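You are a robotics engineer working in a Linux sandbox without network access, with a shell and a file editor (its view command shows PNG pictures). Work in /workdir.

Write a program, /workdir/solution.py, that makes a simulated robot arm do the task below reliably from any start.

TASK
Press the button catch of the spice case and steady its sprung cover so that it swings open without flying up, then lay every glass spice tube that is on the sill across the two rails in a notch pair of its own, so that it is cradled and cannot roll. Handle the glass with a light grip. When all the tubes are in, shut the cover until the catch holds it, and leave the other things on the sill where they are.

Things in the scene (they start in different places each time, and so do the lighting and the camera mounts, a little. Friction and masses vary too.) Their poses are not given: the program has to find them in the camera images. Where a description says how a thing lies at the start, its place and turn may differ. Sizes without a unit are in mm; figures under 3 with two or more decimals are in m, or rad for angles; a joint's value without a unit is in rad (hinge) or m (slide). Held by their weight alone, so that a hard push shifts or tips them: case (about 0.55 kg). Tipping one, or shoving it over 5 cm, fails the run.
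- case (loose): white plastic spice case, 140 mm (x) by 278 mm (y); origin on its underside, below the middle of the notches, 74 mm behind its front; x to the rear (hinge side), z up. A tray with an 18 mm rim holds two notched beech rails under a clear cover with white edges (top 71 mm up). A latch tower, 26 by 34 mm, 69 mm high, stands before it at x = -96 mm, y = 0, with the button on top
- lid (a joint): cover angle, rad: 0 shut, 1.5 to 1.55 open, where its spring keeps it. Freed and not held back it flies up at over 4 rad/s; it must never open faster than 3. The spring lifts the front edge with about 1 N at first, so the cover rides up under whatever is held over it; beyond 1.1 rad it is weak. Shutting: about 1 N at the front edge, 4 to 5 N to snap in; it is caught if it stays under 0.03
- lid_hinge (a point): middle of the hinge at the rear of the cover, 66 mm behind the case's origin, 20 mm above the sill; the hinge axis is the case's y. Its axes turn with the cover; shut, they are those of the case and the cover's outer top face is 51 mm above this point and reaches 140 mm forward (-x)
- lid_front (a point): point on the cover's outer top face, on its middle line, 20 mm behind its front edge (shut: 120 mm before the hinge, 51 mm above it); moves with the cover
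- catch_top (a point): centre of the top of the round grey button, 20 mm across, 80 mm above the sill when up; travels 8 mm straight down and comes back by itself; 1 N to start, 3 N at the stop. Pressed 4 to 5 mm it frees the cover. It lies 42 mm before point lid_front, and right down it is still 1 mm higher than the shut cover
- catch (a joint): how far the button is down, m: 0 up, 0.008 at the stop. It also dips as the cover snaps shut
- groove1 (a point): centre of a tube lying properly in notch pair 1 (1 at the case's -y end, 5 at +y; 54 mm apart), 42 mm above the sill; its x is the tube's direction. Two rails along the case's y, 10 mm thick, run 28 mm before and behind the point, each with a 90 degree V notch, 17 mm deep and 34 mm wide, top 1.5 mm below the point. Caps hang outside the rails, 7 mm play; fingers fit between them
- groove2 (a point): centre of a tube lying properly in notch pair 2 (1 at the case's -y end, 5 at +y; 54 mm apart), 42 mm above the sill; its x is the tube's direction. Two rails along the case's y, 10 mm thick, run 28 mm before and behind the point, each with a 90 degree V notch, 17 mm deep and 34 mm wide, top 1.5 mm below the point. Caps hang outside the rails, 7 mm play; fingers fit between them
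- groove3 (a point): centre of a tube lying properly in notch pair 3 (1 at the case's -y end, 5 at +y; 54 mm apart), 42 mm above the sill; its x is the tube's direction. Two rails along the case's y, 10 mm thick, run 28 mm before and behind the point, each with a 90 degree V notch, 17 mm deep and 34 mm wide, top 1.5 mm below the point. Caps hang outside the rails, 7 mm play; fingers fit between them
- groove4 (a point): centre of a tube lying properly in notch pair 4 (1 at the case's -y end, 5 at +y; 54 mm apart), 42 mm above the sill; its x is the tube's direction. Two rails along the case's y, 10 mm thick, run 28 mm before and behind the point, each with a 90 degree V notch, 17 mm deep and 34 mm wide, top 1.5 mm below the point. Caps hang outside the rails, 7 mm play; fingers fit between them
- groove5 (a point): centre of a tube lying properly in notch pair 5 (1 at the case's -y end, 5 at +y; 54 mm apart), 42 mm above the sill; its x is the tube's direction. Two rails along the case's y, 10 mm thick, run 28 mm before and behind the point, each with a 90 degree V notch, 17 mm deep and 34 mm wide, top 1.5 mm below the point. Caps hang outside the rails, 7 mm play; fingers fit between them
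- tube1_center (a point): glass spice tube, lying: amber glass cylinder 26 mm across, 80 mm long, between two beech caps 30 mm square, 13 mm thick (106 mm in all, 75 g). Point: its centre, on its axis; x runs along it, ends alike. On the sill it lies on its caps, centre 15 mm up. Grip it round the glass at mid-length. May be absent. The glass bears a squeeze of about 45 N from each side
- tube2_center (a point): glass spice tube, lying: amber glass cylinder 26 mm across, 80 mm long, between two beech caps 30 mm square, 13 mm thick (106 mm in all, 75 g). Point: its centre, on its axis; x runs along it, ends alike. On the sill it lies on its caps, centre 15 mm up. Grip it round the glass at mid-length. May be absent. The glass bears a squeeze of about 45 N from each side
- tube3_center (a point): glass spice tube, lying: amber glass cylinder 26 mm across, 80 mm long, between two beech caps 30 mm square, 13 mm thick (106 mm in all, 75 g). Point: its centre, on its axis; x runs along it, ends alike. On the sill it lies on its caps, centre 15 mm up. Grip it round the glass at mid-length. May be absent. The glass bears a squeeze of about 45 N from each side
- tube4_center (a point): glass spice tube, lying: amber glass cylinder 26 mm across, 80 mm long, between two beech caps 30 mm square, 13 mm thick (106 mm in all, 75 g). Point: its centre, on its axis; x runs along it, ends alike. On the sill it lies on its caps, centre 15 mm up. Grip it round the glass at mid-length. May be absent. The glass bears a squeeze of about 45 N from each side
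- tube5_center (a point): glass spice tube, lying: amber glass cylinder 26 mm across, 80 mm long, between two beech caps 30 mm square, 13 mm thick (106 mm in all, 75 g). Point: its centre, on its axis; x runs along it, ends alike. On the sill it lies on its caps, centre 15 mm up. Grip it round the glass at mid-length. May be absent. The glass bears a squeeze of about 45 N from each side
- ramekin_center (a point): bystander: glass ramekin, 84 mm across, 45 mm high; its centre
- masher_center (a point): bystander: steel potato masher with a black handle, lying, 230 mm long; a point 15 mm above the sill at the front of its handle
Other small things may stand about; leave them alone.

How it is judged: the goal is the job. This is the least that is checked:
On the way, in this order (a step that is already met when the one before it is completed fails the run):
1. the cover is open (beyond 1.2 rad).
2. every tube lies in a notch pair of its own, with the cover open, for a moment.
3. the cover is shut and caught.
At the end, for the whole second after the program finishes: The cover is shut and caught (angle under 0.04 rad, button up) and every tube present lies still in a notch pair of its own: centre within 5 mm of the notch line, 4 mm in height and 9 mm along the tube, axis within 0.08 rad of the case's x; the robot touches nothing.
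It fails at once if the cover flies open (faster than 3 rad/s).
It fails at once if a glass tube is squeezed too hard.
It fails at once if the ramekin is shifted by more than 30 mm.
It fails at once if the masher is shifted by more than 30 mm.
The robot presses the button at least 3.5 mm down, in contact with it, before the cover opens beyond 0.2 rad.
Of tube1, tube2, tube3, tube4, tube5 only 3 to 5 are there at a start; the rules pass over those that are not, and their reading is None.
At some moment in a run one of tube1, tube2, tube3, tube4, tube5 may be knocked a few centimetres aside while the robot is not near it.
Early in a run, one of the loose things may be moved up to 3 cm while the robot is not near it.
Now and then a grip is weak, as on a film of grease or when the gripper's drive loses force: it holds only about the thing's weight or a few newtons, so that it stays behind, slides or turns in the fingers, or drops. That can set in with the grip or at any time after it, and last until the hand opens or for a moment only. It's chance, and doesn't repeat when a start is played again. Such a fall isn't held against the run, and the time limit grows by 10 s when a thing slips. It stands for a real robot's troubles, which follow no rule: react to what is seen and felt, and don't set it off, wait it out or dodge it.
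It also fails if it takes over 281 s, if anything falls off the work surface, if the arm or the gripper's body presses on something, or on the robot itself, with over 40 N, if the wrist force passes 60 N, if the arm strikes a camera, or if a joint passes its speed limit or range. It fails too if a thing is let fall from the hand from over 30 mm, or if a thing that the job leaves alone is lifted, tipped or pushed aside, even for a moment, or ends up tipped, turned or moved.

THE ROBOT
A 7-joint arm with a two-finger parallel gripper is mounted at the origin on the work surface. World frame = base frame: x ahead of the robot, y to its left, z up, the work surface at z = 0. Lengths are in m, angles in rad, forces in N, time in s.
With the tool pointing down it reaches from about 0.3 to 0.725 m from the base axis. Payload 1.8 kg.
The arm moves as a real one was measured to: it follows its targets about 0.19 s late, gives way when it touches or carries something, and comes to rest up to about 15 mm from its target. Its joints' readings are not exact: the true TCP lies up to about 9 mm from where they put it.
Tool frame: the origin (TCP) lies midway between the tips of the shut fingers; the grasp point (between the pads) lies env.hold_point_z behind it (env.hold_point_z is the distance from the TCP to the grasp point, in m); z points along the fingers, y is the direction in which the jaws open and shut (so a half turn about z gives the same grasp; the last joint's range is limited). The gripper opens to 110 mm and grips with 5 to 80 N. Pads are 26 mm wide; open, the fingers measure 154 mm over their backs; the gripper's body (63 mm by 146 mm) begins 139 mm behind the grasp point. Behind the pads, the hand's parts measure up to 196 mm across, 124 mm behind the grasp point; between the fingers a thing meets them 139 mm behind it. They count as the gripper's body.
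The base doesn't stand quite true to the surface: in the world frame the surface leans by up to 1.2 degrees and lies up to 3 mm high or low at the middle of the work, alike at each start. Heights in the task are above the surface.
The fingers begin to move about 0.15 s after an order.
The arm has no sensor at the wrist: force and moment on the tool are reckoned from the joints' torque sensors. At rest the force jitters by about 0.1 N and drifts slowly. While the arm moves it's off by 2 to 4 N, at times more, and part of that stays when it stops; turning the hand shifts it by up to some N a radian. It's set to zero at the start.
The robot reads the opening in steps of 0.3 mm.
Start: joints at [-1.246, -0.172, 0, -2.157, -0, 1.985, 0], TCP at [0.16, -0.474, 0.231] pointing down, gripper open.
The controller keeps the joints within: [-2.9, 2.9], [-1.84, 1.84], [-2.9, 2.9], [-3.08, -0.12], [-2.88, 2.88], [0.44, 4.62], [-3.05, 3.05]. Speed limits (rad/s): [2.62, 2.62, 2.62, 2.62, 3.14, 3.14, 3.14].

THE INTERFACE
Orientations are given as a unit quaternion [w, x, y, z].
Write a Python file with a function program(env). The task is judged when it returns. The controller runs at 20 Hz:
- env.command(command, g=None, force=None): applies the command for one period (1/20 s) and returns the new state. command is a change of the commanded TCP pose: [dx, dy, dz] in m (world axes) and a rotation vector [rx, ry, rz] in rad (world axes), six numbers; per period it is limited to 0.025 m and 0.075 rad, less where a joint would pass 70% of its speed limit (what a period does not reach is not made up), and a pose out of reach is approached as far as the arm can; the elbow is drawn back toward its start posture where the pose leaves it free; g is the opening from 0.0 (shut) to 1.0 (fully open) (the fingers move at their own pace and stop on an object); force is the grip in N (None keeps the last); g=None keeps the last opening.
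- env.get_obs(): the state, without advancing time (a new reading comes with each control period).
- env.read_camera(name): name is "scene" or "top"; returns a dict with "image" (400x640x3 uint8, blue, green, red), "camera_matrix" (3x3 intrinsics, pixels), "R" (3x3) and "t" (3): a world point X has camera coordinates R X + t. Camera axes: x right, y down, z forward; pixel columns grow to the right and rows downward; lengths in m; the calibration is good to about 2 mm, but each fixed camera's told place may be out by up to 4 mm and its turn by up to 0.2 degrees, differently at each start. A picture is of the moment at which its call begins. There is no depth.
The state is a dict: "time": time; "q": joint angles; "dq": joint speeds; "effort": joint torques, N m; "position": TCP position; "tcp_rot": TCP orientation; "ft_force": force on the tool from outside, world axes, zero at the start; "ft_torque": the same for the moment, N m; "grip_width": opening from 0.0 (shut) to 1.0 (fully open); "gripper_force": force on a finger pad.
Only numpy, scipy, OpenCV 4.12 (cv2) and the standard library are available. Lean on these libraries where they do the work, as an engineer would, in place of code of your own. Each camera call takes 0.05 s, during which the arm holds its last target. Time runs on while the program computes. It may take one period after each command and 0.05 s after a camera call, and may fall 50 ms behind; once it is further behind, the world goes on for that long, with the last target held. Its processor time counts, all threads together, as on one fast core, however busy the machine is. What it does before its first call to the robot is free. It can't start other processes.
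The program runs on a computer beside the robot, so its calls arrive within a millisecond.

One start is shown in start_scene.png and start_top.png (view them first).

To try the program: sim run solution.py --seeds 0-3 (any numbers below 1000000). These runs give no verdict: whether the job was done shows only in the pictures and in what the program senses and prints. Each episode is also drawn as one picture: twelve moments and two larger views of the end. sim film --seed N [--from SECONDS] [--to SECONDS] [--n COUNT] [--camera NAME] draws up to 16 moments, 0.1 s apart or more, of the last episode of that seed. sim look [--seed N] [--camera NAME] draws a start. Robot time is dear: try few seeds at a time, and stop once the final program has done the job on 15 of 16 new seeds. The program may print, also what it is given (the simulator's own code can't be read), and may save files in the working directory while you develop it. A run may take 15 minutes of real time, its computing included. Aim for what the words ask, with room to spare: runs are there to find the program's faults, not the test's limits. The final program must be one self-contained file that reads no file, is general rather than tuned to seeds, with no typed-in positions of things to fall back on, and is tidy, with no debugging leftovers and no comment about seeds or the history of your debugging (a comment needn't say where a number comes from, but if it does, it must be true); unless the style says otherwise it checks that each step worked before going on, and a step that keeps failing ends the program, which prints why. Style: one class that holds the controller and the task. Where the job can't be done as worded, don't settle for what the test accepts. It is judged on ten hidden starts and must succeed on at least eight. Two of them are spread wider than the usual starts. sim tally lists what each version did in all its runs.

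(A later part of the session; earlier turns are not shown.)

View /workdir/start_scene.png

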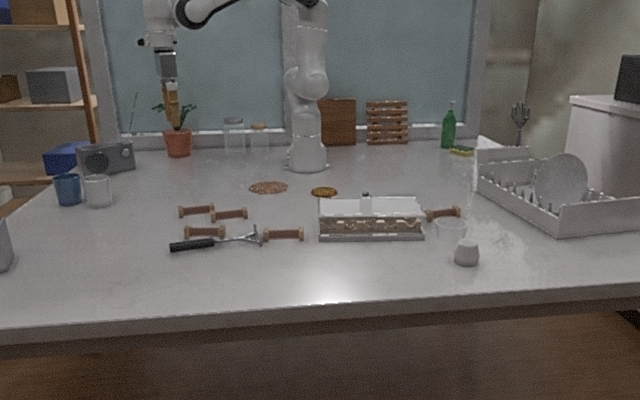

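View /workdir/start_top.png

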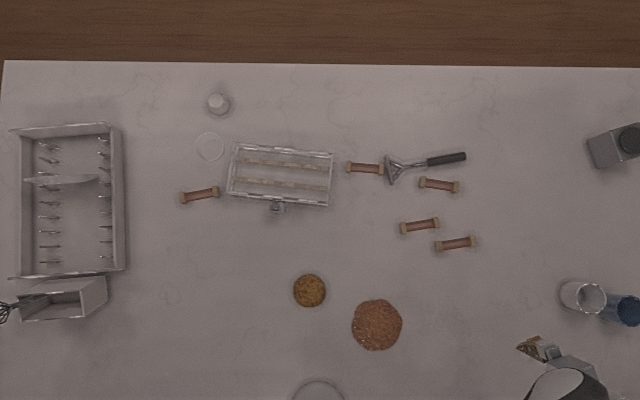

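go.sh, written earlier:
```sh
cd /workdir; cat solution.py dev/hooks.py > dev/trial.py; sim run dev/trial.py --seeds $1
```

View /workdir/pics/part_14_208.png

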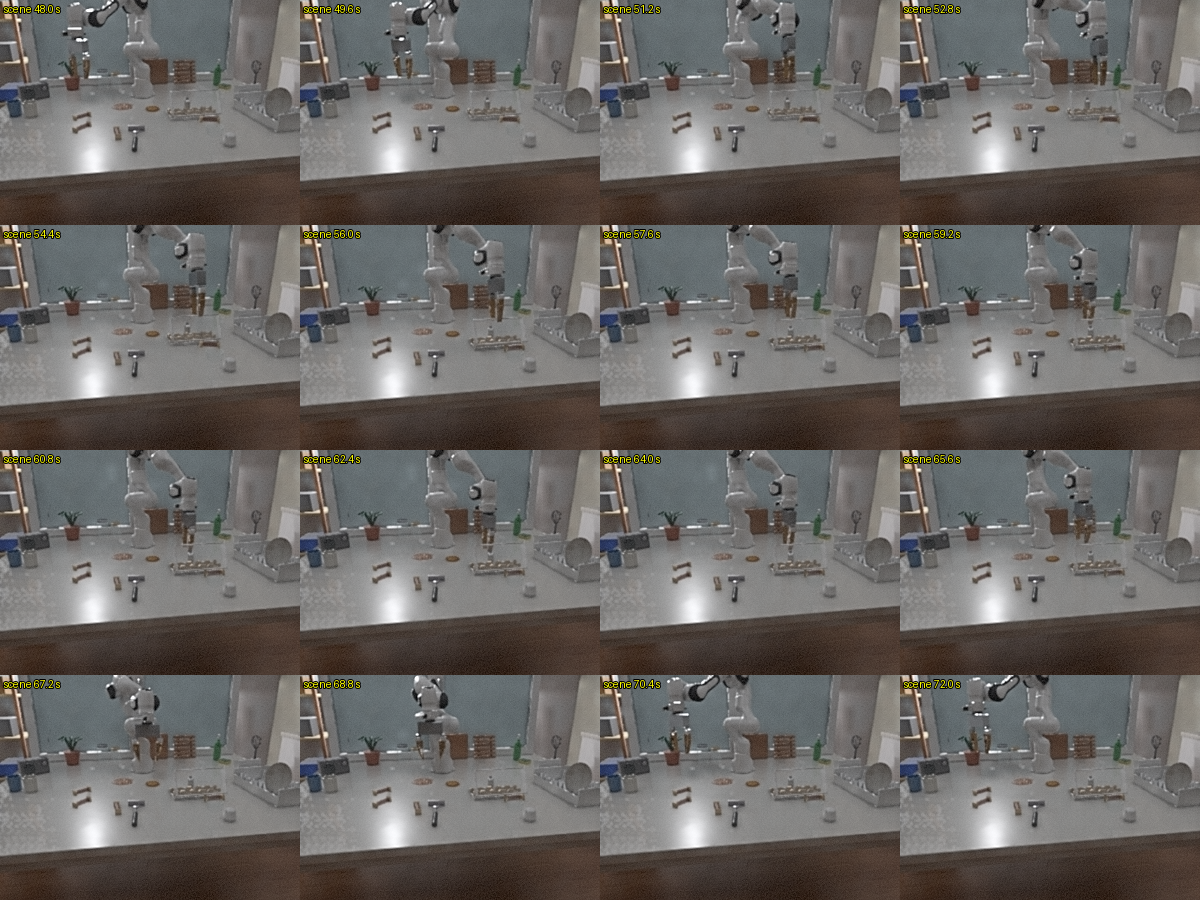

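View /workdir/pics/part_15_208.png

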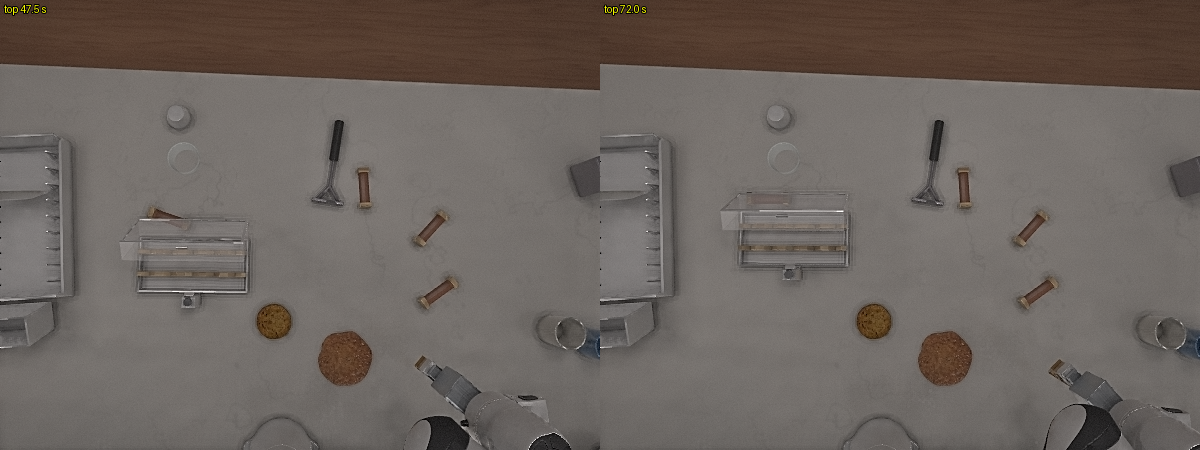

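```bash
cd /workdir && PYTHONPATH=dev python3 - <<'E'
from ed import *
rep("""        self.opening = .1
        start = self.steadying_pose(1.56, self.opening, .2, .014)
""","""        self.opening, first = .1, min(self.cover + .04, 1.56)
        start = self.steadying_pose(first, self.opening, .2, .014)
""")
rep("""        self.move(start, .1)
        for angle in 1.56 + (.1 - 1.56) * self.ease(4.5):
            self.step(self.steadying_pose(angle, self.opening, np.interp(angle, (.2, .8), (0, .2)),
                                          np.interp(angle, (1.3, 1.56), (0, .014))))
""","""        if self.lower(start[2], .05, 2, .02):
            self.rise(OVER_COVER_Z, .1)
            raise RuntimeError('the fingers land on the edge of the cover instead of astride it')
        for angle in first + (.1 - first) * self.ease(4.5):
            self.step(self.steadying_pose(angle, self.opening, np.interp(angle, (.2, .7), (0, .2)),
                                          np.interp(angle, (first - .26, first), (0, .014))))
""")
save()
E
sed -i "s/^    hook('set_aside'/    hook('find_cover_angle',lambda s,r,*a:'felt %.2f seen %.2f'%(s.cover,r) if abs(s.cover-r)>.03 else None)\n    hook('set_aside'/" dev/hooks.py
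sh dev/go.sh 208 | cut -c1-260; sim tally | tail -2
```

```text
seed 208: ran (217.66 s, 2.86 s of it while the program computed)
  peaks (forces smoothed over 0.04 s; joint_speed as a share of its limit): {'wrist_N': 12.73, 'joint_speed': 0.47}
  printed:
    0.3 survey case [453.4 243.3  16.5] cover 0.00 in [] loose [[396, -399, 15, -941], [563, -380, 15, -733], [612, 350, 15, 1145], [667, -200, 15, 76]] masher [ 619. -104. 6178.] walls [0.553]
    6.6 lower calibrate True z 3.0 of -20.0 pad 0.9
    15.4 lower calibrate True z 0.1 of -20.0 pad 2.0
    22.9 lower calibrate True z -1.8 of -20.0 pad 4.2
    24.1 calibrate (array([ 1.7,  4. ,  4. , -4.7, 11.1, -6.2,  0. ,  0.5,  0.6,  0.7, -0.4,  0.4,  0.2, -2.4,  5.8, -6.1, -0.8]), 3, 3)
    26.9 survey case [454.6 243.9  15.3] cover 0.00 in [] loose [[397, -399, 15, -939], [564, -379, 15, -731], [614, 352, 15, 1146], [668, -200, 15, 77]] masher [ 622. -104. 6178.] walls [0.55]
    34.0 lower open_cover True z 71.6 of 64.0 pad 3.0
    45.6 find_cover_angle felt 1.56 seen 1.12
    45.6 survey case [455.  240.5  10.7] cover 1.12 in [] loose [[397, -399, 15, -939], [564, -379, 15, -731], [668, -200, 15, 78]] masher [ 622. -104. 6178.] walls [0.55]
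    48.4 survey case [455.1 240.8  11.7] cover 1.12 in [] loose [[397, -399, 15, -940], [564, -379, 15, -732], [668, -200, 15, 79]] masher [ 622. -104. 6178.] walls [0.557]
    48 s: the cover is blocked, or hides or hems in a tube, and is shut again
    54.9 lower shut_cover False z 145.1 of 147.0 pad 0.0
    60.8 lower shut_cover True z 70.0 of 56.0 pad 5.3
    65.7 survey case [456.1 244.3  10.3] cover 0.00 in [] loose [[397, -399, 15, -938], [564, -379, 15, -731], [568, 309, 15, 1271], [668, -200, 15, 77]] masher [ 622. -104. 6178.] walls [0.55]
    66 s: a loose tube lies in a new place
    66 s: a tube lies in the way of the cover and is moved first
    75.7 pick held [ 0.   7.  -0.5] w 23.4 f 15.0 room 12 tilt [30.  0.]
    81.4 lower lay_down True z 10.9 of 5.0 pad 15.0
    83.4 set_aside 
    85.3 survey case [456.1 244.6  10. ] cover 0.00 in [] loose [[397, -399, 15, -939], [452, -15, 15, -14], [564, -379, 15, -731], [668, -200, 15, 78]] masher [ 622. -104. 6178.] walls [0.55]
    85 s: a loose tube lies in a new place
    92.1 lower open_cover True z 71.6 of 64.0 pad 3.3
    103.7 find_cover_angle felt 1.35 seen 1.56
    103.7 survey case [456.9 243.1   7.5] cover 1.56 in [] loose [[397, -399, 15, -938], [452, -15, 15, -13], [564, -379, 15, -731], [668, -200, 15, 78]] masher [ 622. -104. 6178.] walls [0.55]
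    115.1 pick held [ 0.5 13.2 -1.6] w 23.4 f 15.0 room 23 tilt [0. 0.]
    117.5 inspect [ 0.5 13.2 -1.6] fit [-1.8 -0.5  0.3  3.6  4.2] 0.01
    126.2 lower lay_down False z 28.9 of 25.8 pad 15.0
    130.4 survey case [457.  244.    5.7] cover 1.56 in [(2, 0.5, -1.3)] loose [[397, -399, 15, -938], [452, -15, 15, -15], [564, -379, 15, -731]] masher [ 623.  -98. 6144.] walls [0.555]
    141.3 pick held [ 0.8 13.1 -2.8] w 23.4 f 15.0 room 89 tilt [0. 0.]
    142.9 inspect [ 0.8 13.1 -2.8] fit [-3.5 -0.9 -1.   1.1  3.6] 0.01
    149.4 lower lay_down False z 28.9 of 25.9 pad 15.0
    153.4 survey case [457.  244.7   6.3] cover 1.54 in [(0, 0.2, -2.1), (2, 0.6, -1.8)] loose [[397, -399, 15, -939], [452, -15, 15, -14]] masher [ 623.  -98. 6144.] walls [0.55]
    163.0 pick held [ 0.6 13.2 -3.1] w 23.4 f 15.0 room inf tilt [0. 0.]
    164.7 inspect [ 0.4 13.2 -3.1] fit [-4.2 -0.8 -2.8  1.7  4. ] 0.01
    171.5 lower lay_down False z 29.1 of 25.8 pad 15.0
    175.9 survey case [457.1 245.3   6.2] cover 1.56 in [(0, 0.0, -2.0), (2, 0.3, -1.6), (4, -0.2, -1.0)] loose [[452, -15, 15, -13]] masher [ 622. -104. 6178.] walls [0.555]
    185.2 pick held [ 0.5 13.2 -2.6] w 23.4 f 15.0 room 61 tilt [0. 0.]
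    187.8 inspect [ 0.5 13.2 -2.6] fit [-2.7 -0.5 -2.5  3.8  3.6] 0.02
    194.0 lower lay_down False z 29.1 of 25.8 pad 15.0
    198.1 survey case [457.2 245.8   6.5] cover 1.56 in [(0, 0.1, -1.7), (1, 1.3, -1.3), (2, 0.3, -1.4), (4, -0.8, -0.9)] loose [] masher [ 623.  -98. 6144.] walls [0.55]
    205.2 lower shut_cover False z 129.8 of 131.8 pad 0.0
    211.0 lower shut_cover True z 69.6 of 56.0 pad 7.7
    216.0 survey case [457.9 246.7   5.9] cover 0.00 in [(0, -0.2, -1.8), (1, 1.1, -2.0), (2, 0.1, -2.0), (4, -0.5, -1.9)] loose [] masher [ 623.  -98. 6144.] walls [0.55]
    Done: all 4 tubes lie in notches and the cover is shut.
    log 0.04815
seed 208 drawn, picture: /workdir/pics/film_43_208.png
1 run
version 17, dev/trial.py: 1 runs, on seeds 208; peak wrist force 13 N, highest fall 1 mm, largest shift of a thing to be left alone 0 mm
The program as it stands hasn't run.
```

```bash
cd /workdir && python3 - <<'E'
import pickle,glob,numpy as np
np.set_printoptions(precision=2,suppress=True,linewidth=220)
ang=.15+1.41*(1-np.cos(np.pi*np.arange(1,93)/92))/2
for fn in sorted(glob.glob('data/run_*')):
    D=pickle.load(open(fn,'rb'));f=np.array([l['gripper_force'] for l in D['log'] if l['top'] and l['top'][-1]=='open_cover']).reshape(-1,114)[:,-92:]
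    print(fn[9:16],'min before 1.25:',f[:,ang<1.25].min(1))
print(ang[40::3]);print(f[0,40::3])
E
```

View /workdir/pics/film_43_208.png

```text
0.00077 min before 1.25: [0.18]
0.00131 min before 1.25: [0.19]
0.00315 min before 1.25: [0.18]
0.00350 min before 1.25: [0.18]
0.00993 min before 1.25: [0.18]
0.01102 min before 1.25: [0.19]
0.01156 min before 1.25: [0.18]
0.01164 min before 1.25: [0.18]
0.01283 min before 1.25: [0.17]
0.01778 min before 1.25: [0.19]
0.02250 min before 1.25: [0.18]
0.03022 min before 1.25: [0.19]
0.04815 min before 1.25: [0.   0.17]
[0.74 0.81 0.88 0.95 1.02 1.09 1.16 1.22 1.28 1.34 1.39 1.43 1.47 1.5  1.53 1.55 1.56 1.56]
[0.19 0.17 0.21 0.23 0.19 0.08 0.   0.   0.   0.   0.   0.   0.09 0.14 0.16 0.17 0.17 0.17]
```

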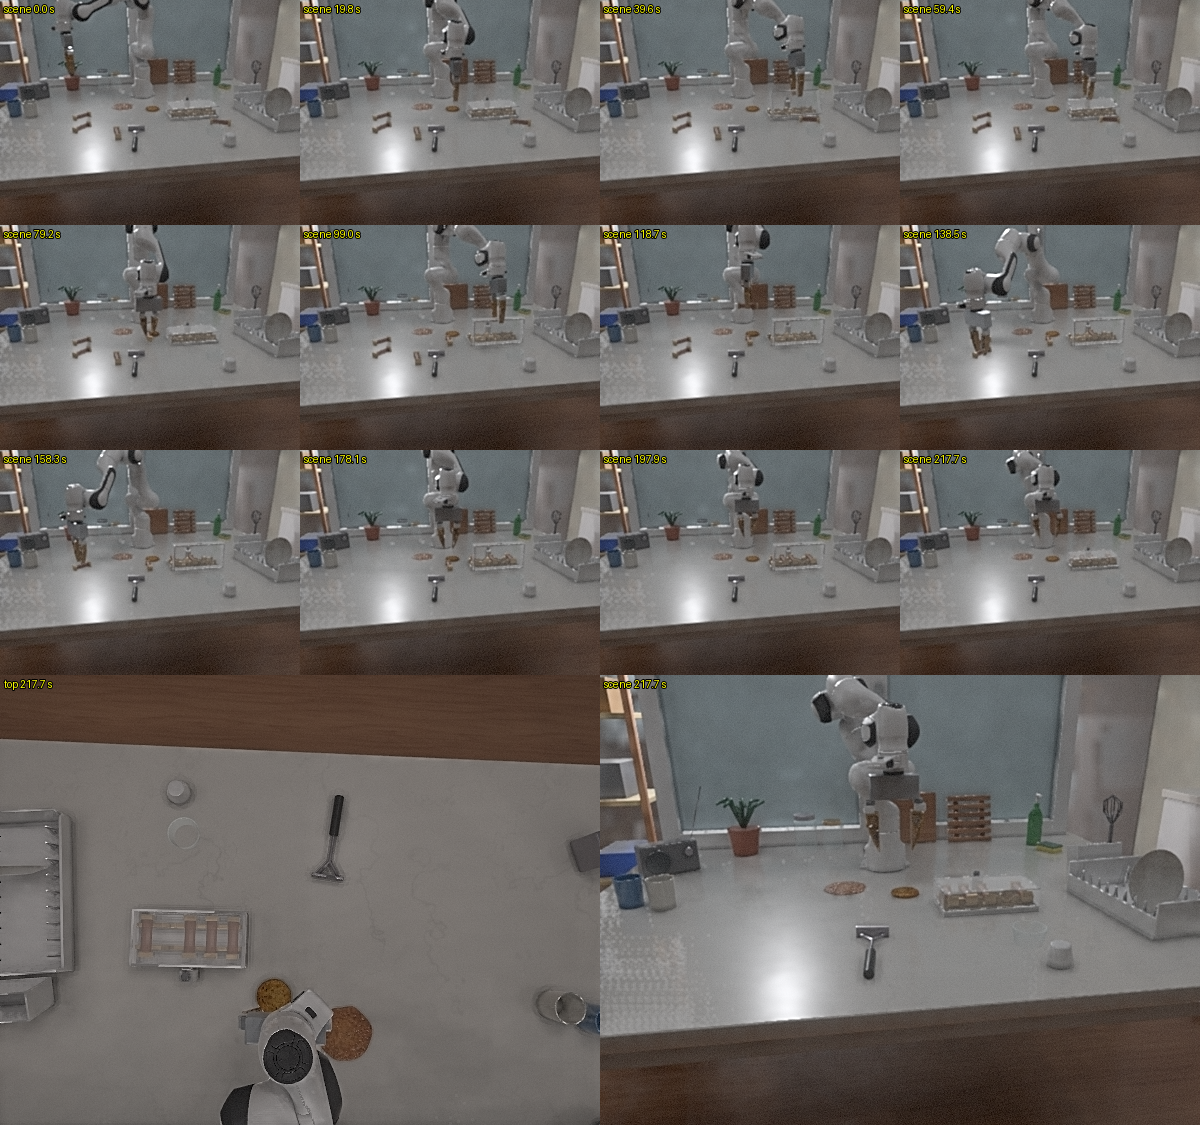

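```bash
cd /workdir && PYTHONPATH=dev python3 - <<'E'
from ed import *
rep("""                if self.pad_force > .1:
                    self.cover = angle
""","""                if self.pad_force > .05:
                    self.cover = angle
                elif angle < 1.25:
                    self.wait(.4)
                    if self.pad_force < .05:        # the cover is still caught, or is blocked
                        break
""")
save()
E
awk 'length>104{print FNR": "length}' solution.py; sim run solution.py --seeds 208 | grep -v drawn; sim run solution.py --seeds 300-302 | grep -v drawn; python3 dev/ends.py 208 300 301 302; sim tally | tail -1
```

View /workdir/data/ends.png

```text
seed 208: ran (215.67 s, 2.72 s of it while the program computed)
  peaks (forces smoothed over 0.04 s; joint_speed as a share of its limit): {'wrist_N': 11.62, 'joint_speed': 0.47}
  printed:
    47 s: the cover is blocked, or hides or hems in a tube, and is shut again
    64 s: a loose tube lies in a new place
    64 s: a tube lies in the way of the cover and is moved first
    83 s: a loose tube lies in a new place
    Done: all 4 tubes lie in notches and the cover is shut.
1 run
seed 300: ran (179.76 s, 2.31 s of it while the program computed)
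  peaks (forces smoothed over 0.04 s; joint_speed as a share of its limit): {'wrist_N': 12.34, 'joint_speed': 0.57}
  printed:
    27 s: a loose tube lies in a new place
    Done: all 5 tubes lie in notches and the cover is shut.
seed 301: ran (159.43 s, 1.73 s of it while the program computed)
  peaks (forces smoothed over 0.04 s; joint_speed as a share of its limit): {'wrist_N': 10.8, 'joint_speed': 0.53}
  printed:
    27 s: a loose tube lies in a new place
    Done: all 4 tubes lie in notches and the cover is shut.
seed 302: ran (176.42 s, 2.57 s of it while the program computed)
  peaks (forces smoothed over 0.04 s; joint_speed as a share of its limit): {'wrist_N': 12.13, 'joint_speed': 0.47}
  printed:
    27 s: a loose tube lies in a new place
    Done: all 5 tubes lie in notches and the cover is shut.
3 run
version 18, solution.py as it stands: 4 runs, on seeds 208,300-302; peak wrist force 12 N, highest fall 0 mm, largest shift of a thing to be left alone 0 mm
```

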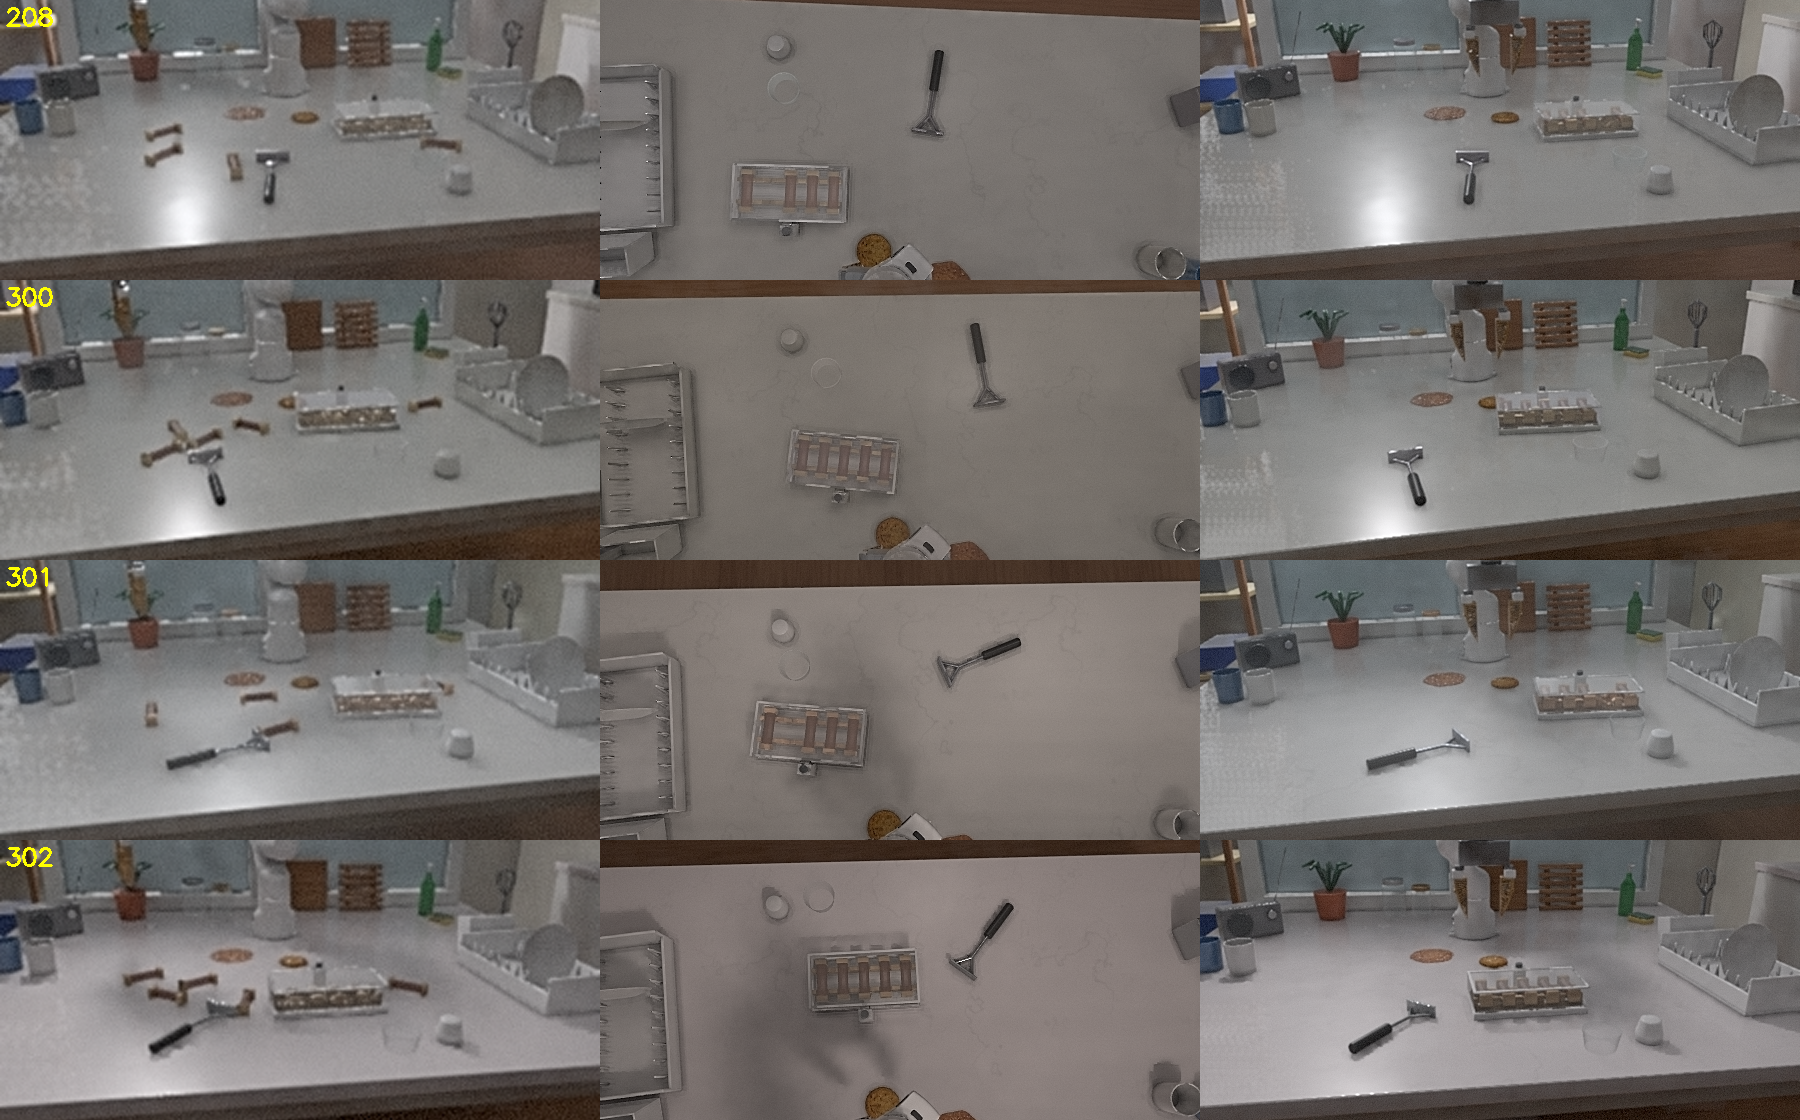

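```bash
cd /workdir && sim run solution.py --seeds 303-306 | grep -v drawn; python3 dev/ends.py 303 304 305 306; sim tally | tail -1
```

View /workdir/data/ends.png

```text
seed 303: ran (179.73 s, 2.38 s of it while the program computed)
  peaks (forces smoothed over 0.04 s; joint_speed as a share of its limit): {'wrist_N': 11.64, 'joint_speed': 0.45}
  printed:
    69 s: a loose tube lies in a new place
    Done: all 5 tubes lie in notches and the cover is shut.
seed 304: ran (186.13 s, 2.43 s of it while the program computed)
  peaks (forces smoothed over 0.04 s; joint_speed as a share of its limit): {'wrist_N': 10.9, 'joint_speed': 0.51}
  printed:
    27 s: a loose tube lies in a new place
    78 s: the tube slipped while being lifted
    Done: all 5 tubes lie in notches and the cover is shut.
seed 305: ran (179.02 s, 2.38 s of it while the program computed)
  peaks (forces smoothed over 0.04 s; joint_speed as a share of its limit): {'wrist_N': 11.07, 'joint_speed': 0.51}
  printed:
    27 s: a loose tube lies in a new place
    Done: all 5 tubes lie in notches and the cover is shut.
seed 306: ran (201.87 s, 2.72 s of it while the program computed)
  peaks (forces smoothed over 0.04 s; joint_speed as a share of its limit): {'wrist_N': 12.47, 'joint_speed': 0.52}
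  printed:
    27 s: a loose tube lies in a new place
    56 s: the tube slipped while being lifted
    90 s: the tube slipped while being lifted
    Done: all 5 tubes lie in notches and the cover is shut.
4 run
version 18, solution.py as it stands: 8 runs, on seeds 208,300-306; peak wrist force 12 N, highest fall 0 mm, largest shift of a thing to be left alone 0 mm
```

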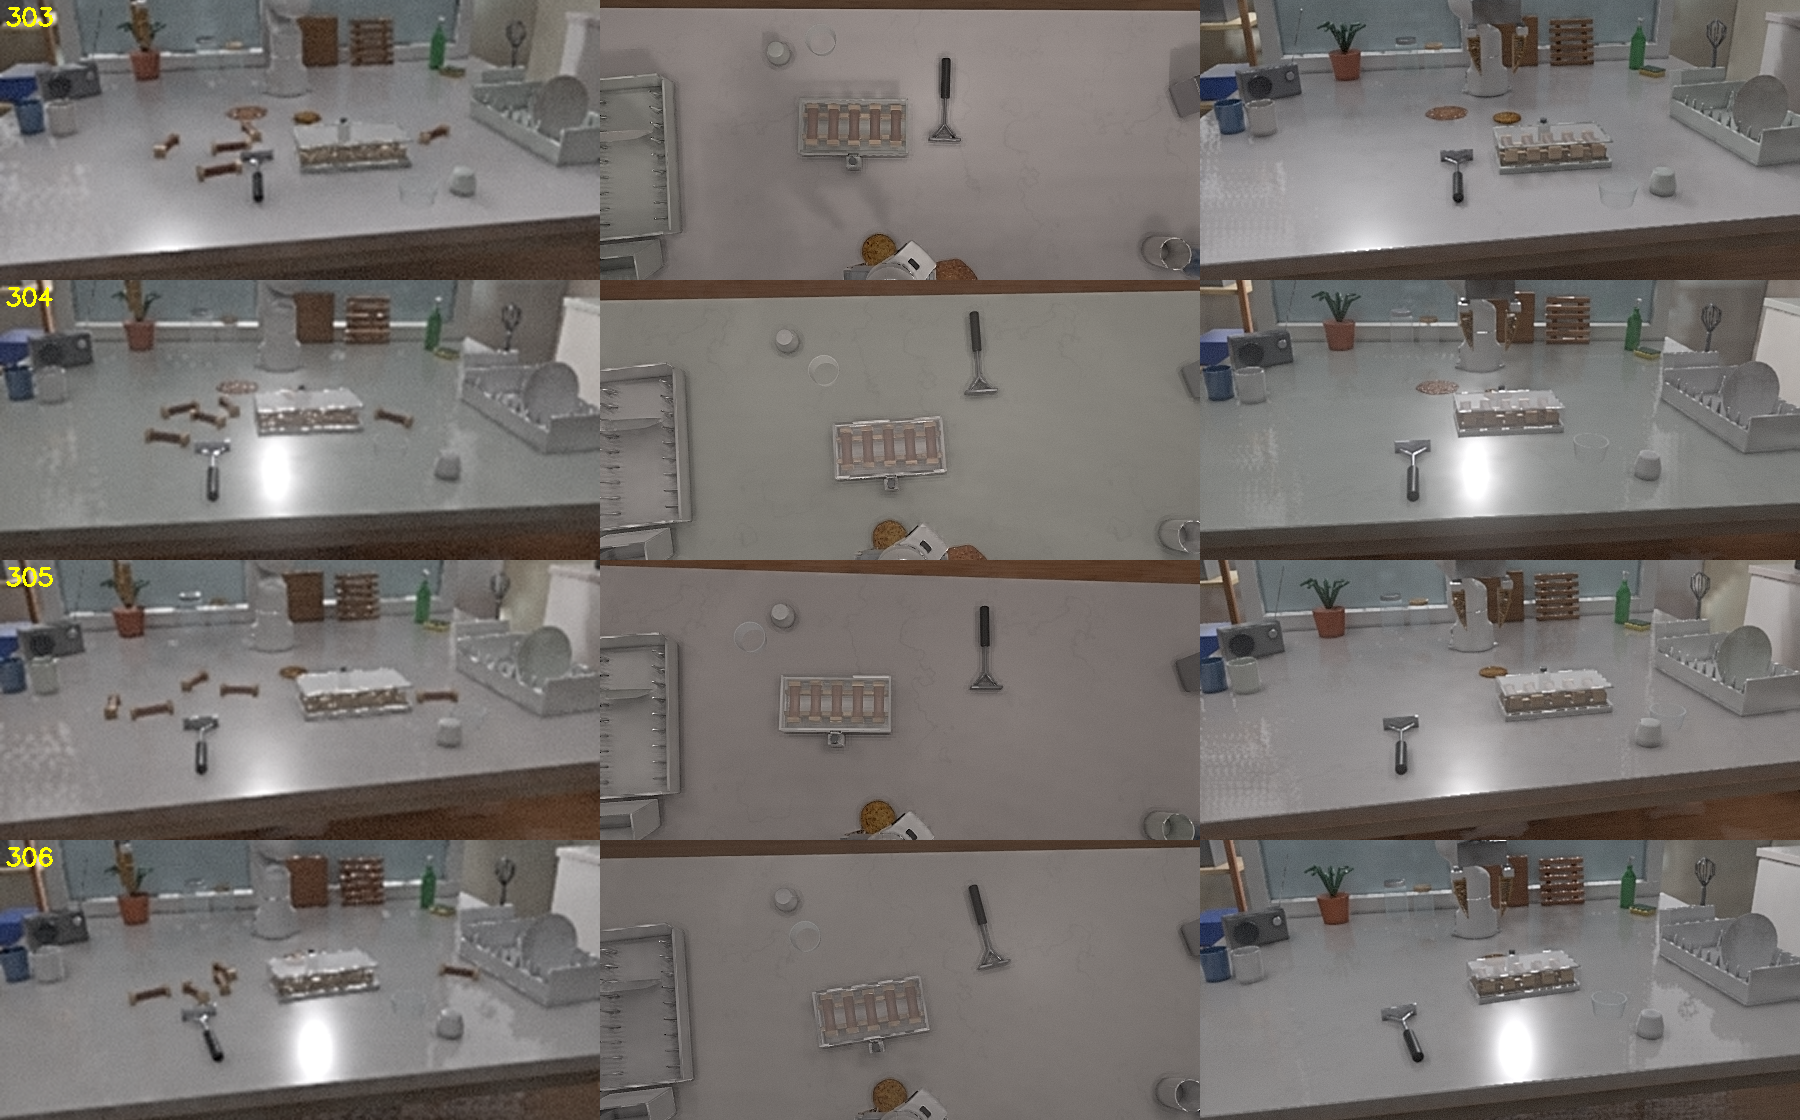

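```bash
cd /workdir && sim run solution.py --seeds 307-310 | grep -v drawn; python3 dev/ends.py 307 308 309 310; sim tally | tail -1
```

View /workdir/data/ends.png

```text
seed 307: ran (191.33 s, 2.43 s of it while the program computed)
  peaks (forces smoothed over 0.04 s; joint_speed as a share of its limit): {'wrist_N': 10.39, 'joint_speed': 0.51}
  printed:
    78 s: the tube slipped while being lifted
    137 s: the tube slipped while being lifted
    Done: all 4 tubes lie in notches and the cover is shut.
seed 308: ran (131.97 s, 1.17 s of it while the program computed)
  peaks (forces smoothed over 0.04 s; joint_speed as a share of its limit): {'wrist_N': 11.84, 'joint_speed': 0.41}
  printed:
    68 s: a loose tube lies in a new place
    Done: all 3 tubes lie in notches and the cover is shut.
seed 309: ran (191.64 s, 2.64 s of it while the program computed)
  peaks (forces smoothed over 0.04 s; joint_speed as a share of its limit): {'wrist_N': 11.56, 'joint_speed': 0.52}
  printed:
    46 s: a loose tube lies in a new place
    100 s: the tube slipped while being lifted
    Done: all 5 tubes lie in notches and the cover is shut.
seed 310: ran (153.72 s, 1.97 s of it while the program computed)
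  peaks (forces smoothed over 0.04 s; joint_speed as a share of its limit): {'wrist_N': 12.4, 'joint_speed': 0.58}
  printed:
    26 s: a loose tube lies in a new place
    Done: all 4 tubes lie in notches and the cover is shut.
4 run
version 18, solution.py as it stands: 12 runs, on seeds 208,300-310; peak wrist force 12 N, highest fall 0 mm, largest shift of a thing to be left alone 0 mm
```

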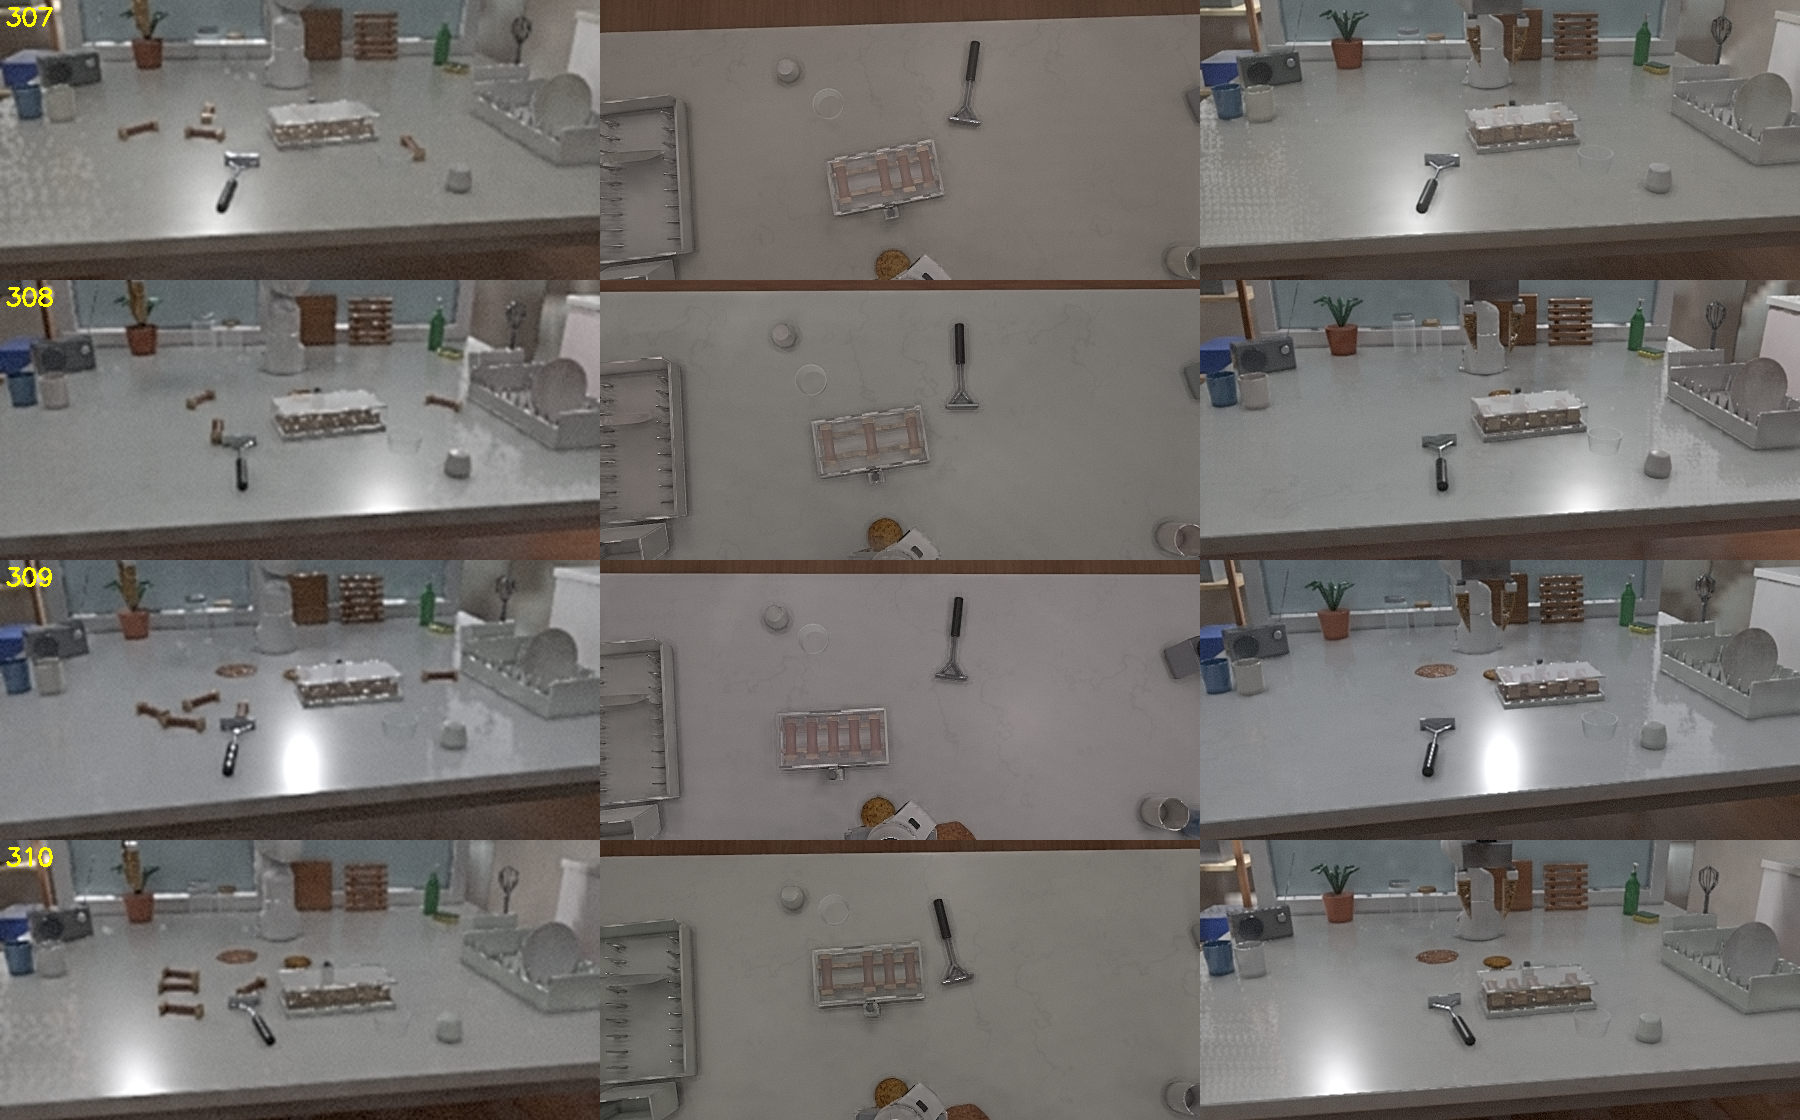

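```bash
cd /workdir && sim run solution.py --seeds 311-315 | grep -v drawn; python3 dev/ends.py 311 312 313 314 315; sim tally | tail -5; grep -n -i "seed\|debug\|todo\|open(" solution.py; grep -n "print(" solution.py
```

View /workdir/data/ends.png

```text
seed 311: ran (134.04 s, 1.29 s of it while the program computed)
  peaks (forces smoothed over 0.04 s; joint_speed as a share of its limit): {'wrist_N': 11.22, 'joint_speed': 0.57}
  printed:
    46 s: a loose tube lies in a new place
    Done: all 3 tubes lie in notches and the cover is shut.
seed 312: ran (153.56 s, 3.81 s of it while the program computed)
  peaks (forces smoothed over 0.04 s; joint_speed as a share of its limit): {'wrist_N': 7.47, 'joint_speed': 0.41}
  printed:
    49 s: a loose tube lies in a new place
    59 s: the fingers did not close on the glass
    70 s: a loose tube lies in a new place
    80 s: the fingers did not close on the glass
    101 s: the fingers did not close on the glass
    122 s: the fingers did not close on the glass
    132 s: a loose tube lies in a new place
    142 s: the fingers did not close on the glass
    Stopped: five tries in a row have put no tube in the case.
seed 313: ran (212.07 s, 2.72 s of it while the program computed)
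  peaks (forces smoothed over 0.04 s; joint_speed as a share of its limit): {'wrist_N': 11.58, 'joint_speed': 0.53}
  printed:
    75 s: a loose tube lies in a new place
    Done: all 5 tubes lie in notches and the cover is shut.
seed 314: ran (184.98 s, 1.93 s of it while the program computed)
  peaks (forces smoothed over 0.04 s; joint_speed as a share of its limit): {'wrist_N': 11.22, 'joint_speed': 0.53}
  printed:
    27 s: a tube lies in the way of the cover and is moved first
    48 s: a loose tube lies in a new place
    Done: all 4 tubes lie in notches and the cover is shut.
seed 315: ran (177.92 s, 2.12 s of it while the program computed)
  peaks (forces smoothed over 0.04 s; joint_speed as a share of its limit): {'wrist_N': 11.8, 'joint_speed': 0.47}
  printed:
    68 s: a loose tube lies in a new place
    Done: all 5 tubes lie in notches and the cover is shut.
5 run
version 14, solution.py: 6 runs, on seeds 100-105; peak wrist force 12 N, highest fall 0 mm, largest shift of a thing to be left alone 0 mm
version 15, solution.py: 12 runs, on seeds 200-211; peak wrist force 12 N, highest fall 0 mm, largest shift of a thing to be left alone 4 mm
version 16, solution.py: 1 runs, on seeds 208; peak wrist force 30 N, highest fall 0 mm, largest shift of a thing to be left alone 0 mm
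version 17, dev/trial.py: 1 runs, on seeds 208; peak wrist force 13 N, highest fall 1 mm, largest shift of a thing to be left alone 0 mm
version 18, solution.py as it stands: 17 runs, on seeds 208,300-315; peak wrist force 12 N, highest fall 0 mm, largest shift of a thing to be left alone 1 mm
128:        print(f"{self.state['time']:.0f} s: {event}")
1100:                print(f'Done: all {self.tube_count} tubes lie in notches and the cover is shut.')
1109:        print(f'Stopped: {reason}.')
```

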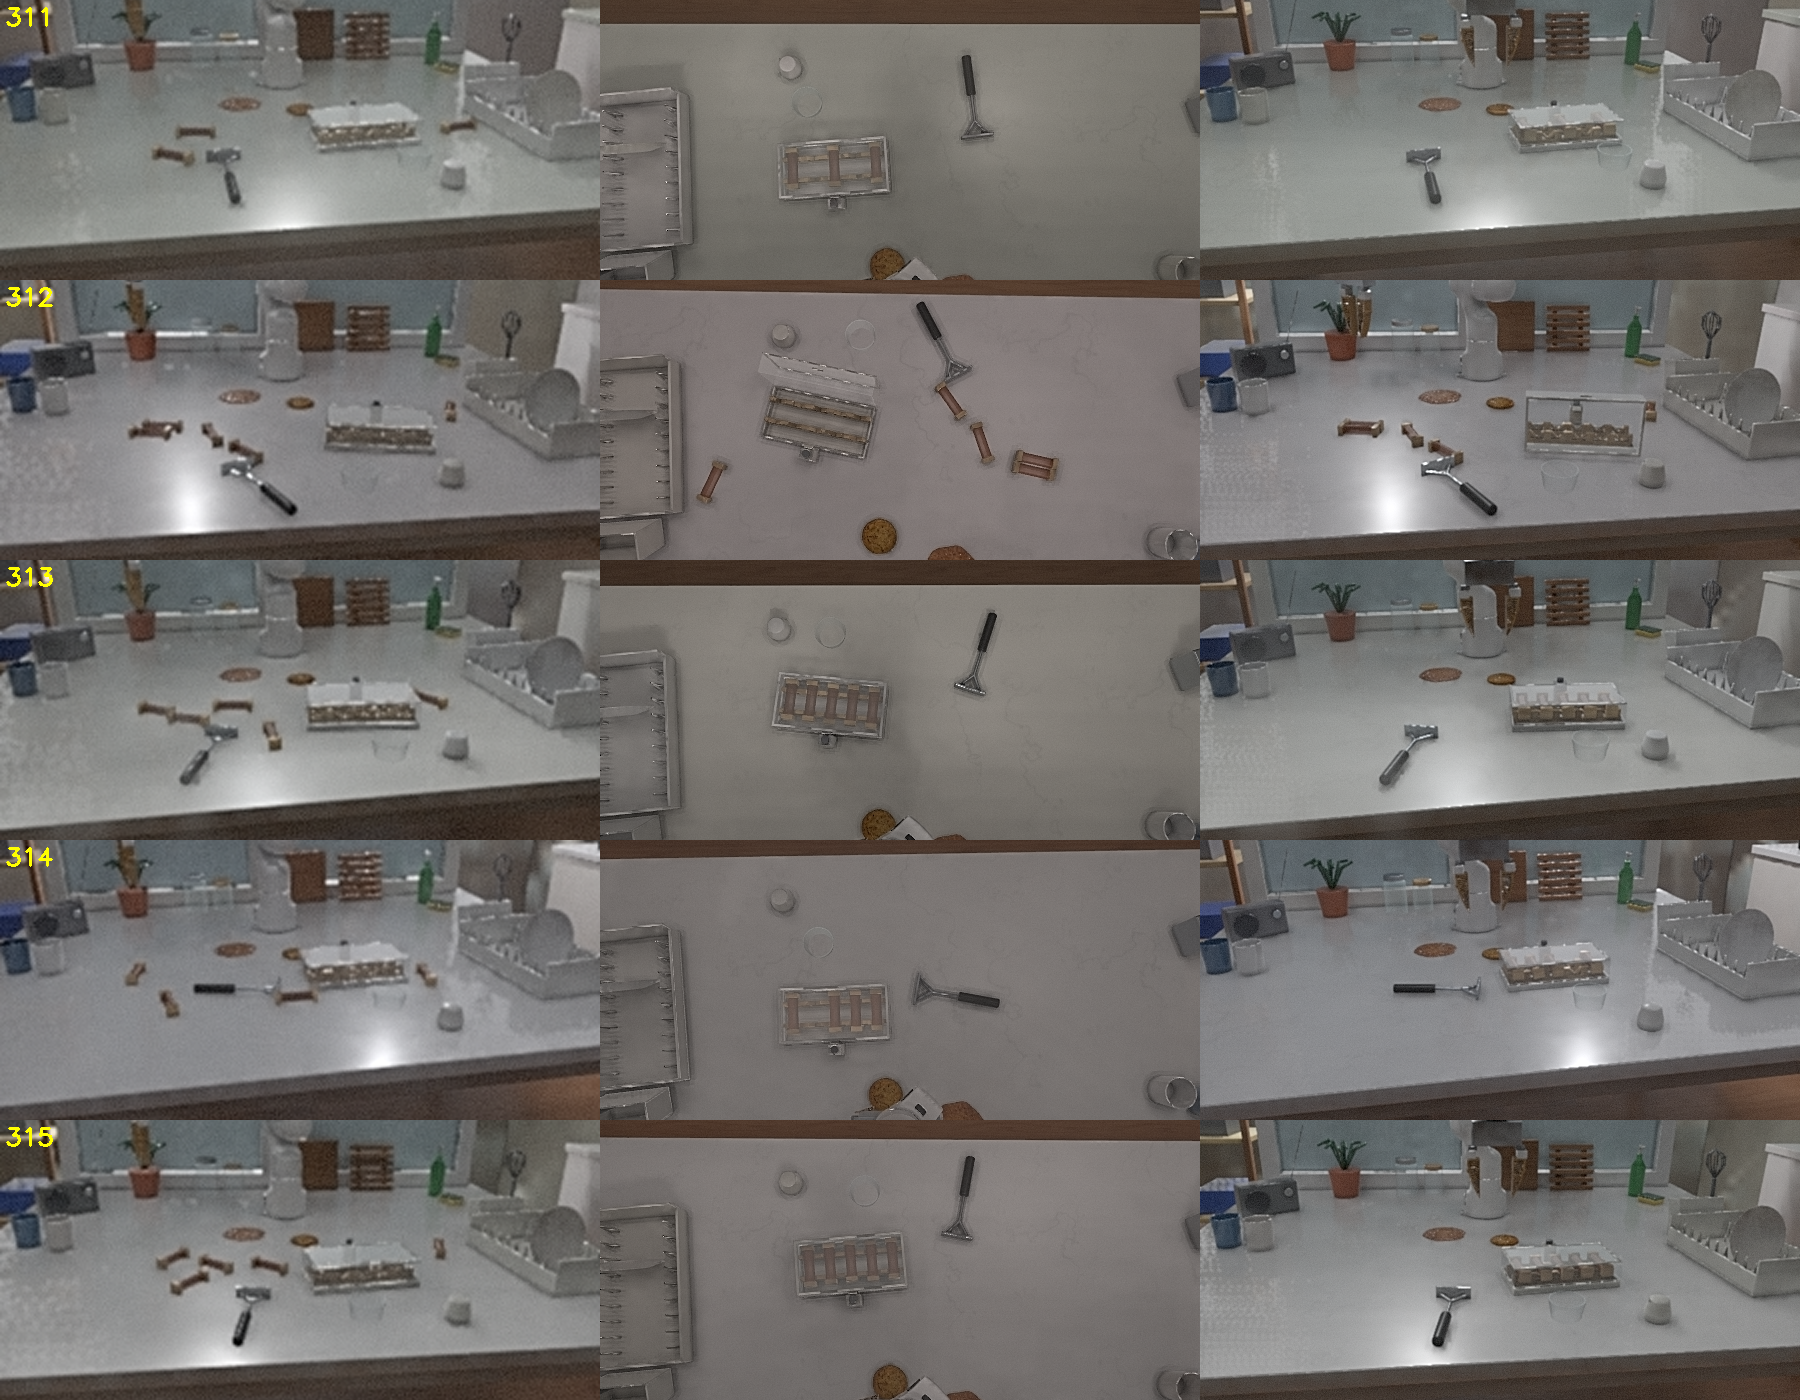

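```bash
cd /workdir && sim film --seed 312 --from 25 --to 100 --n 16 --camera top | sed 's/picture: //' | xargs -I{} cp {} data/b.png
```

View /workdir/data/b.png

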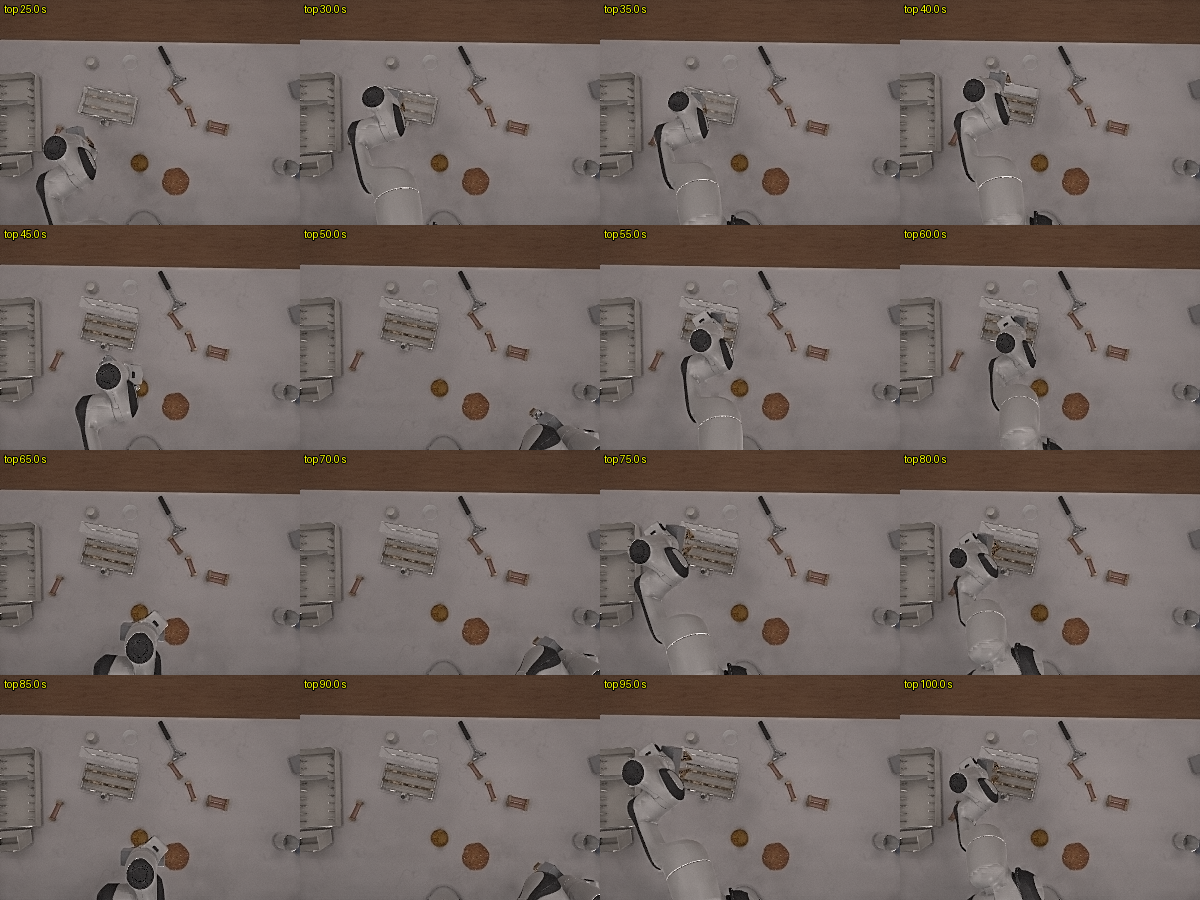

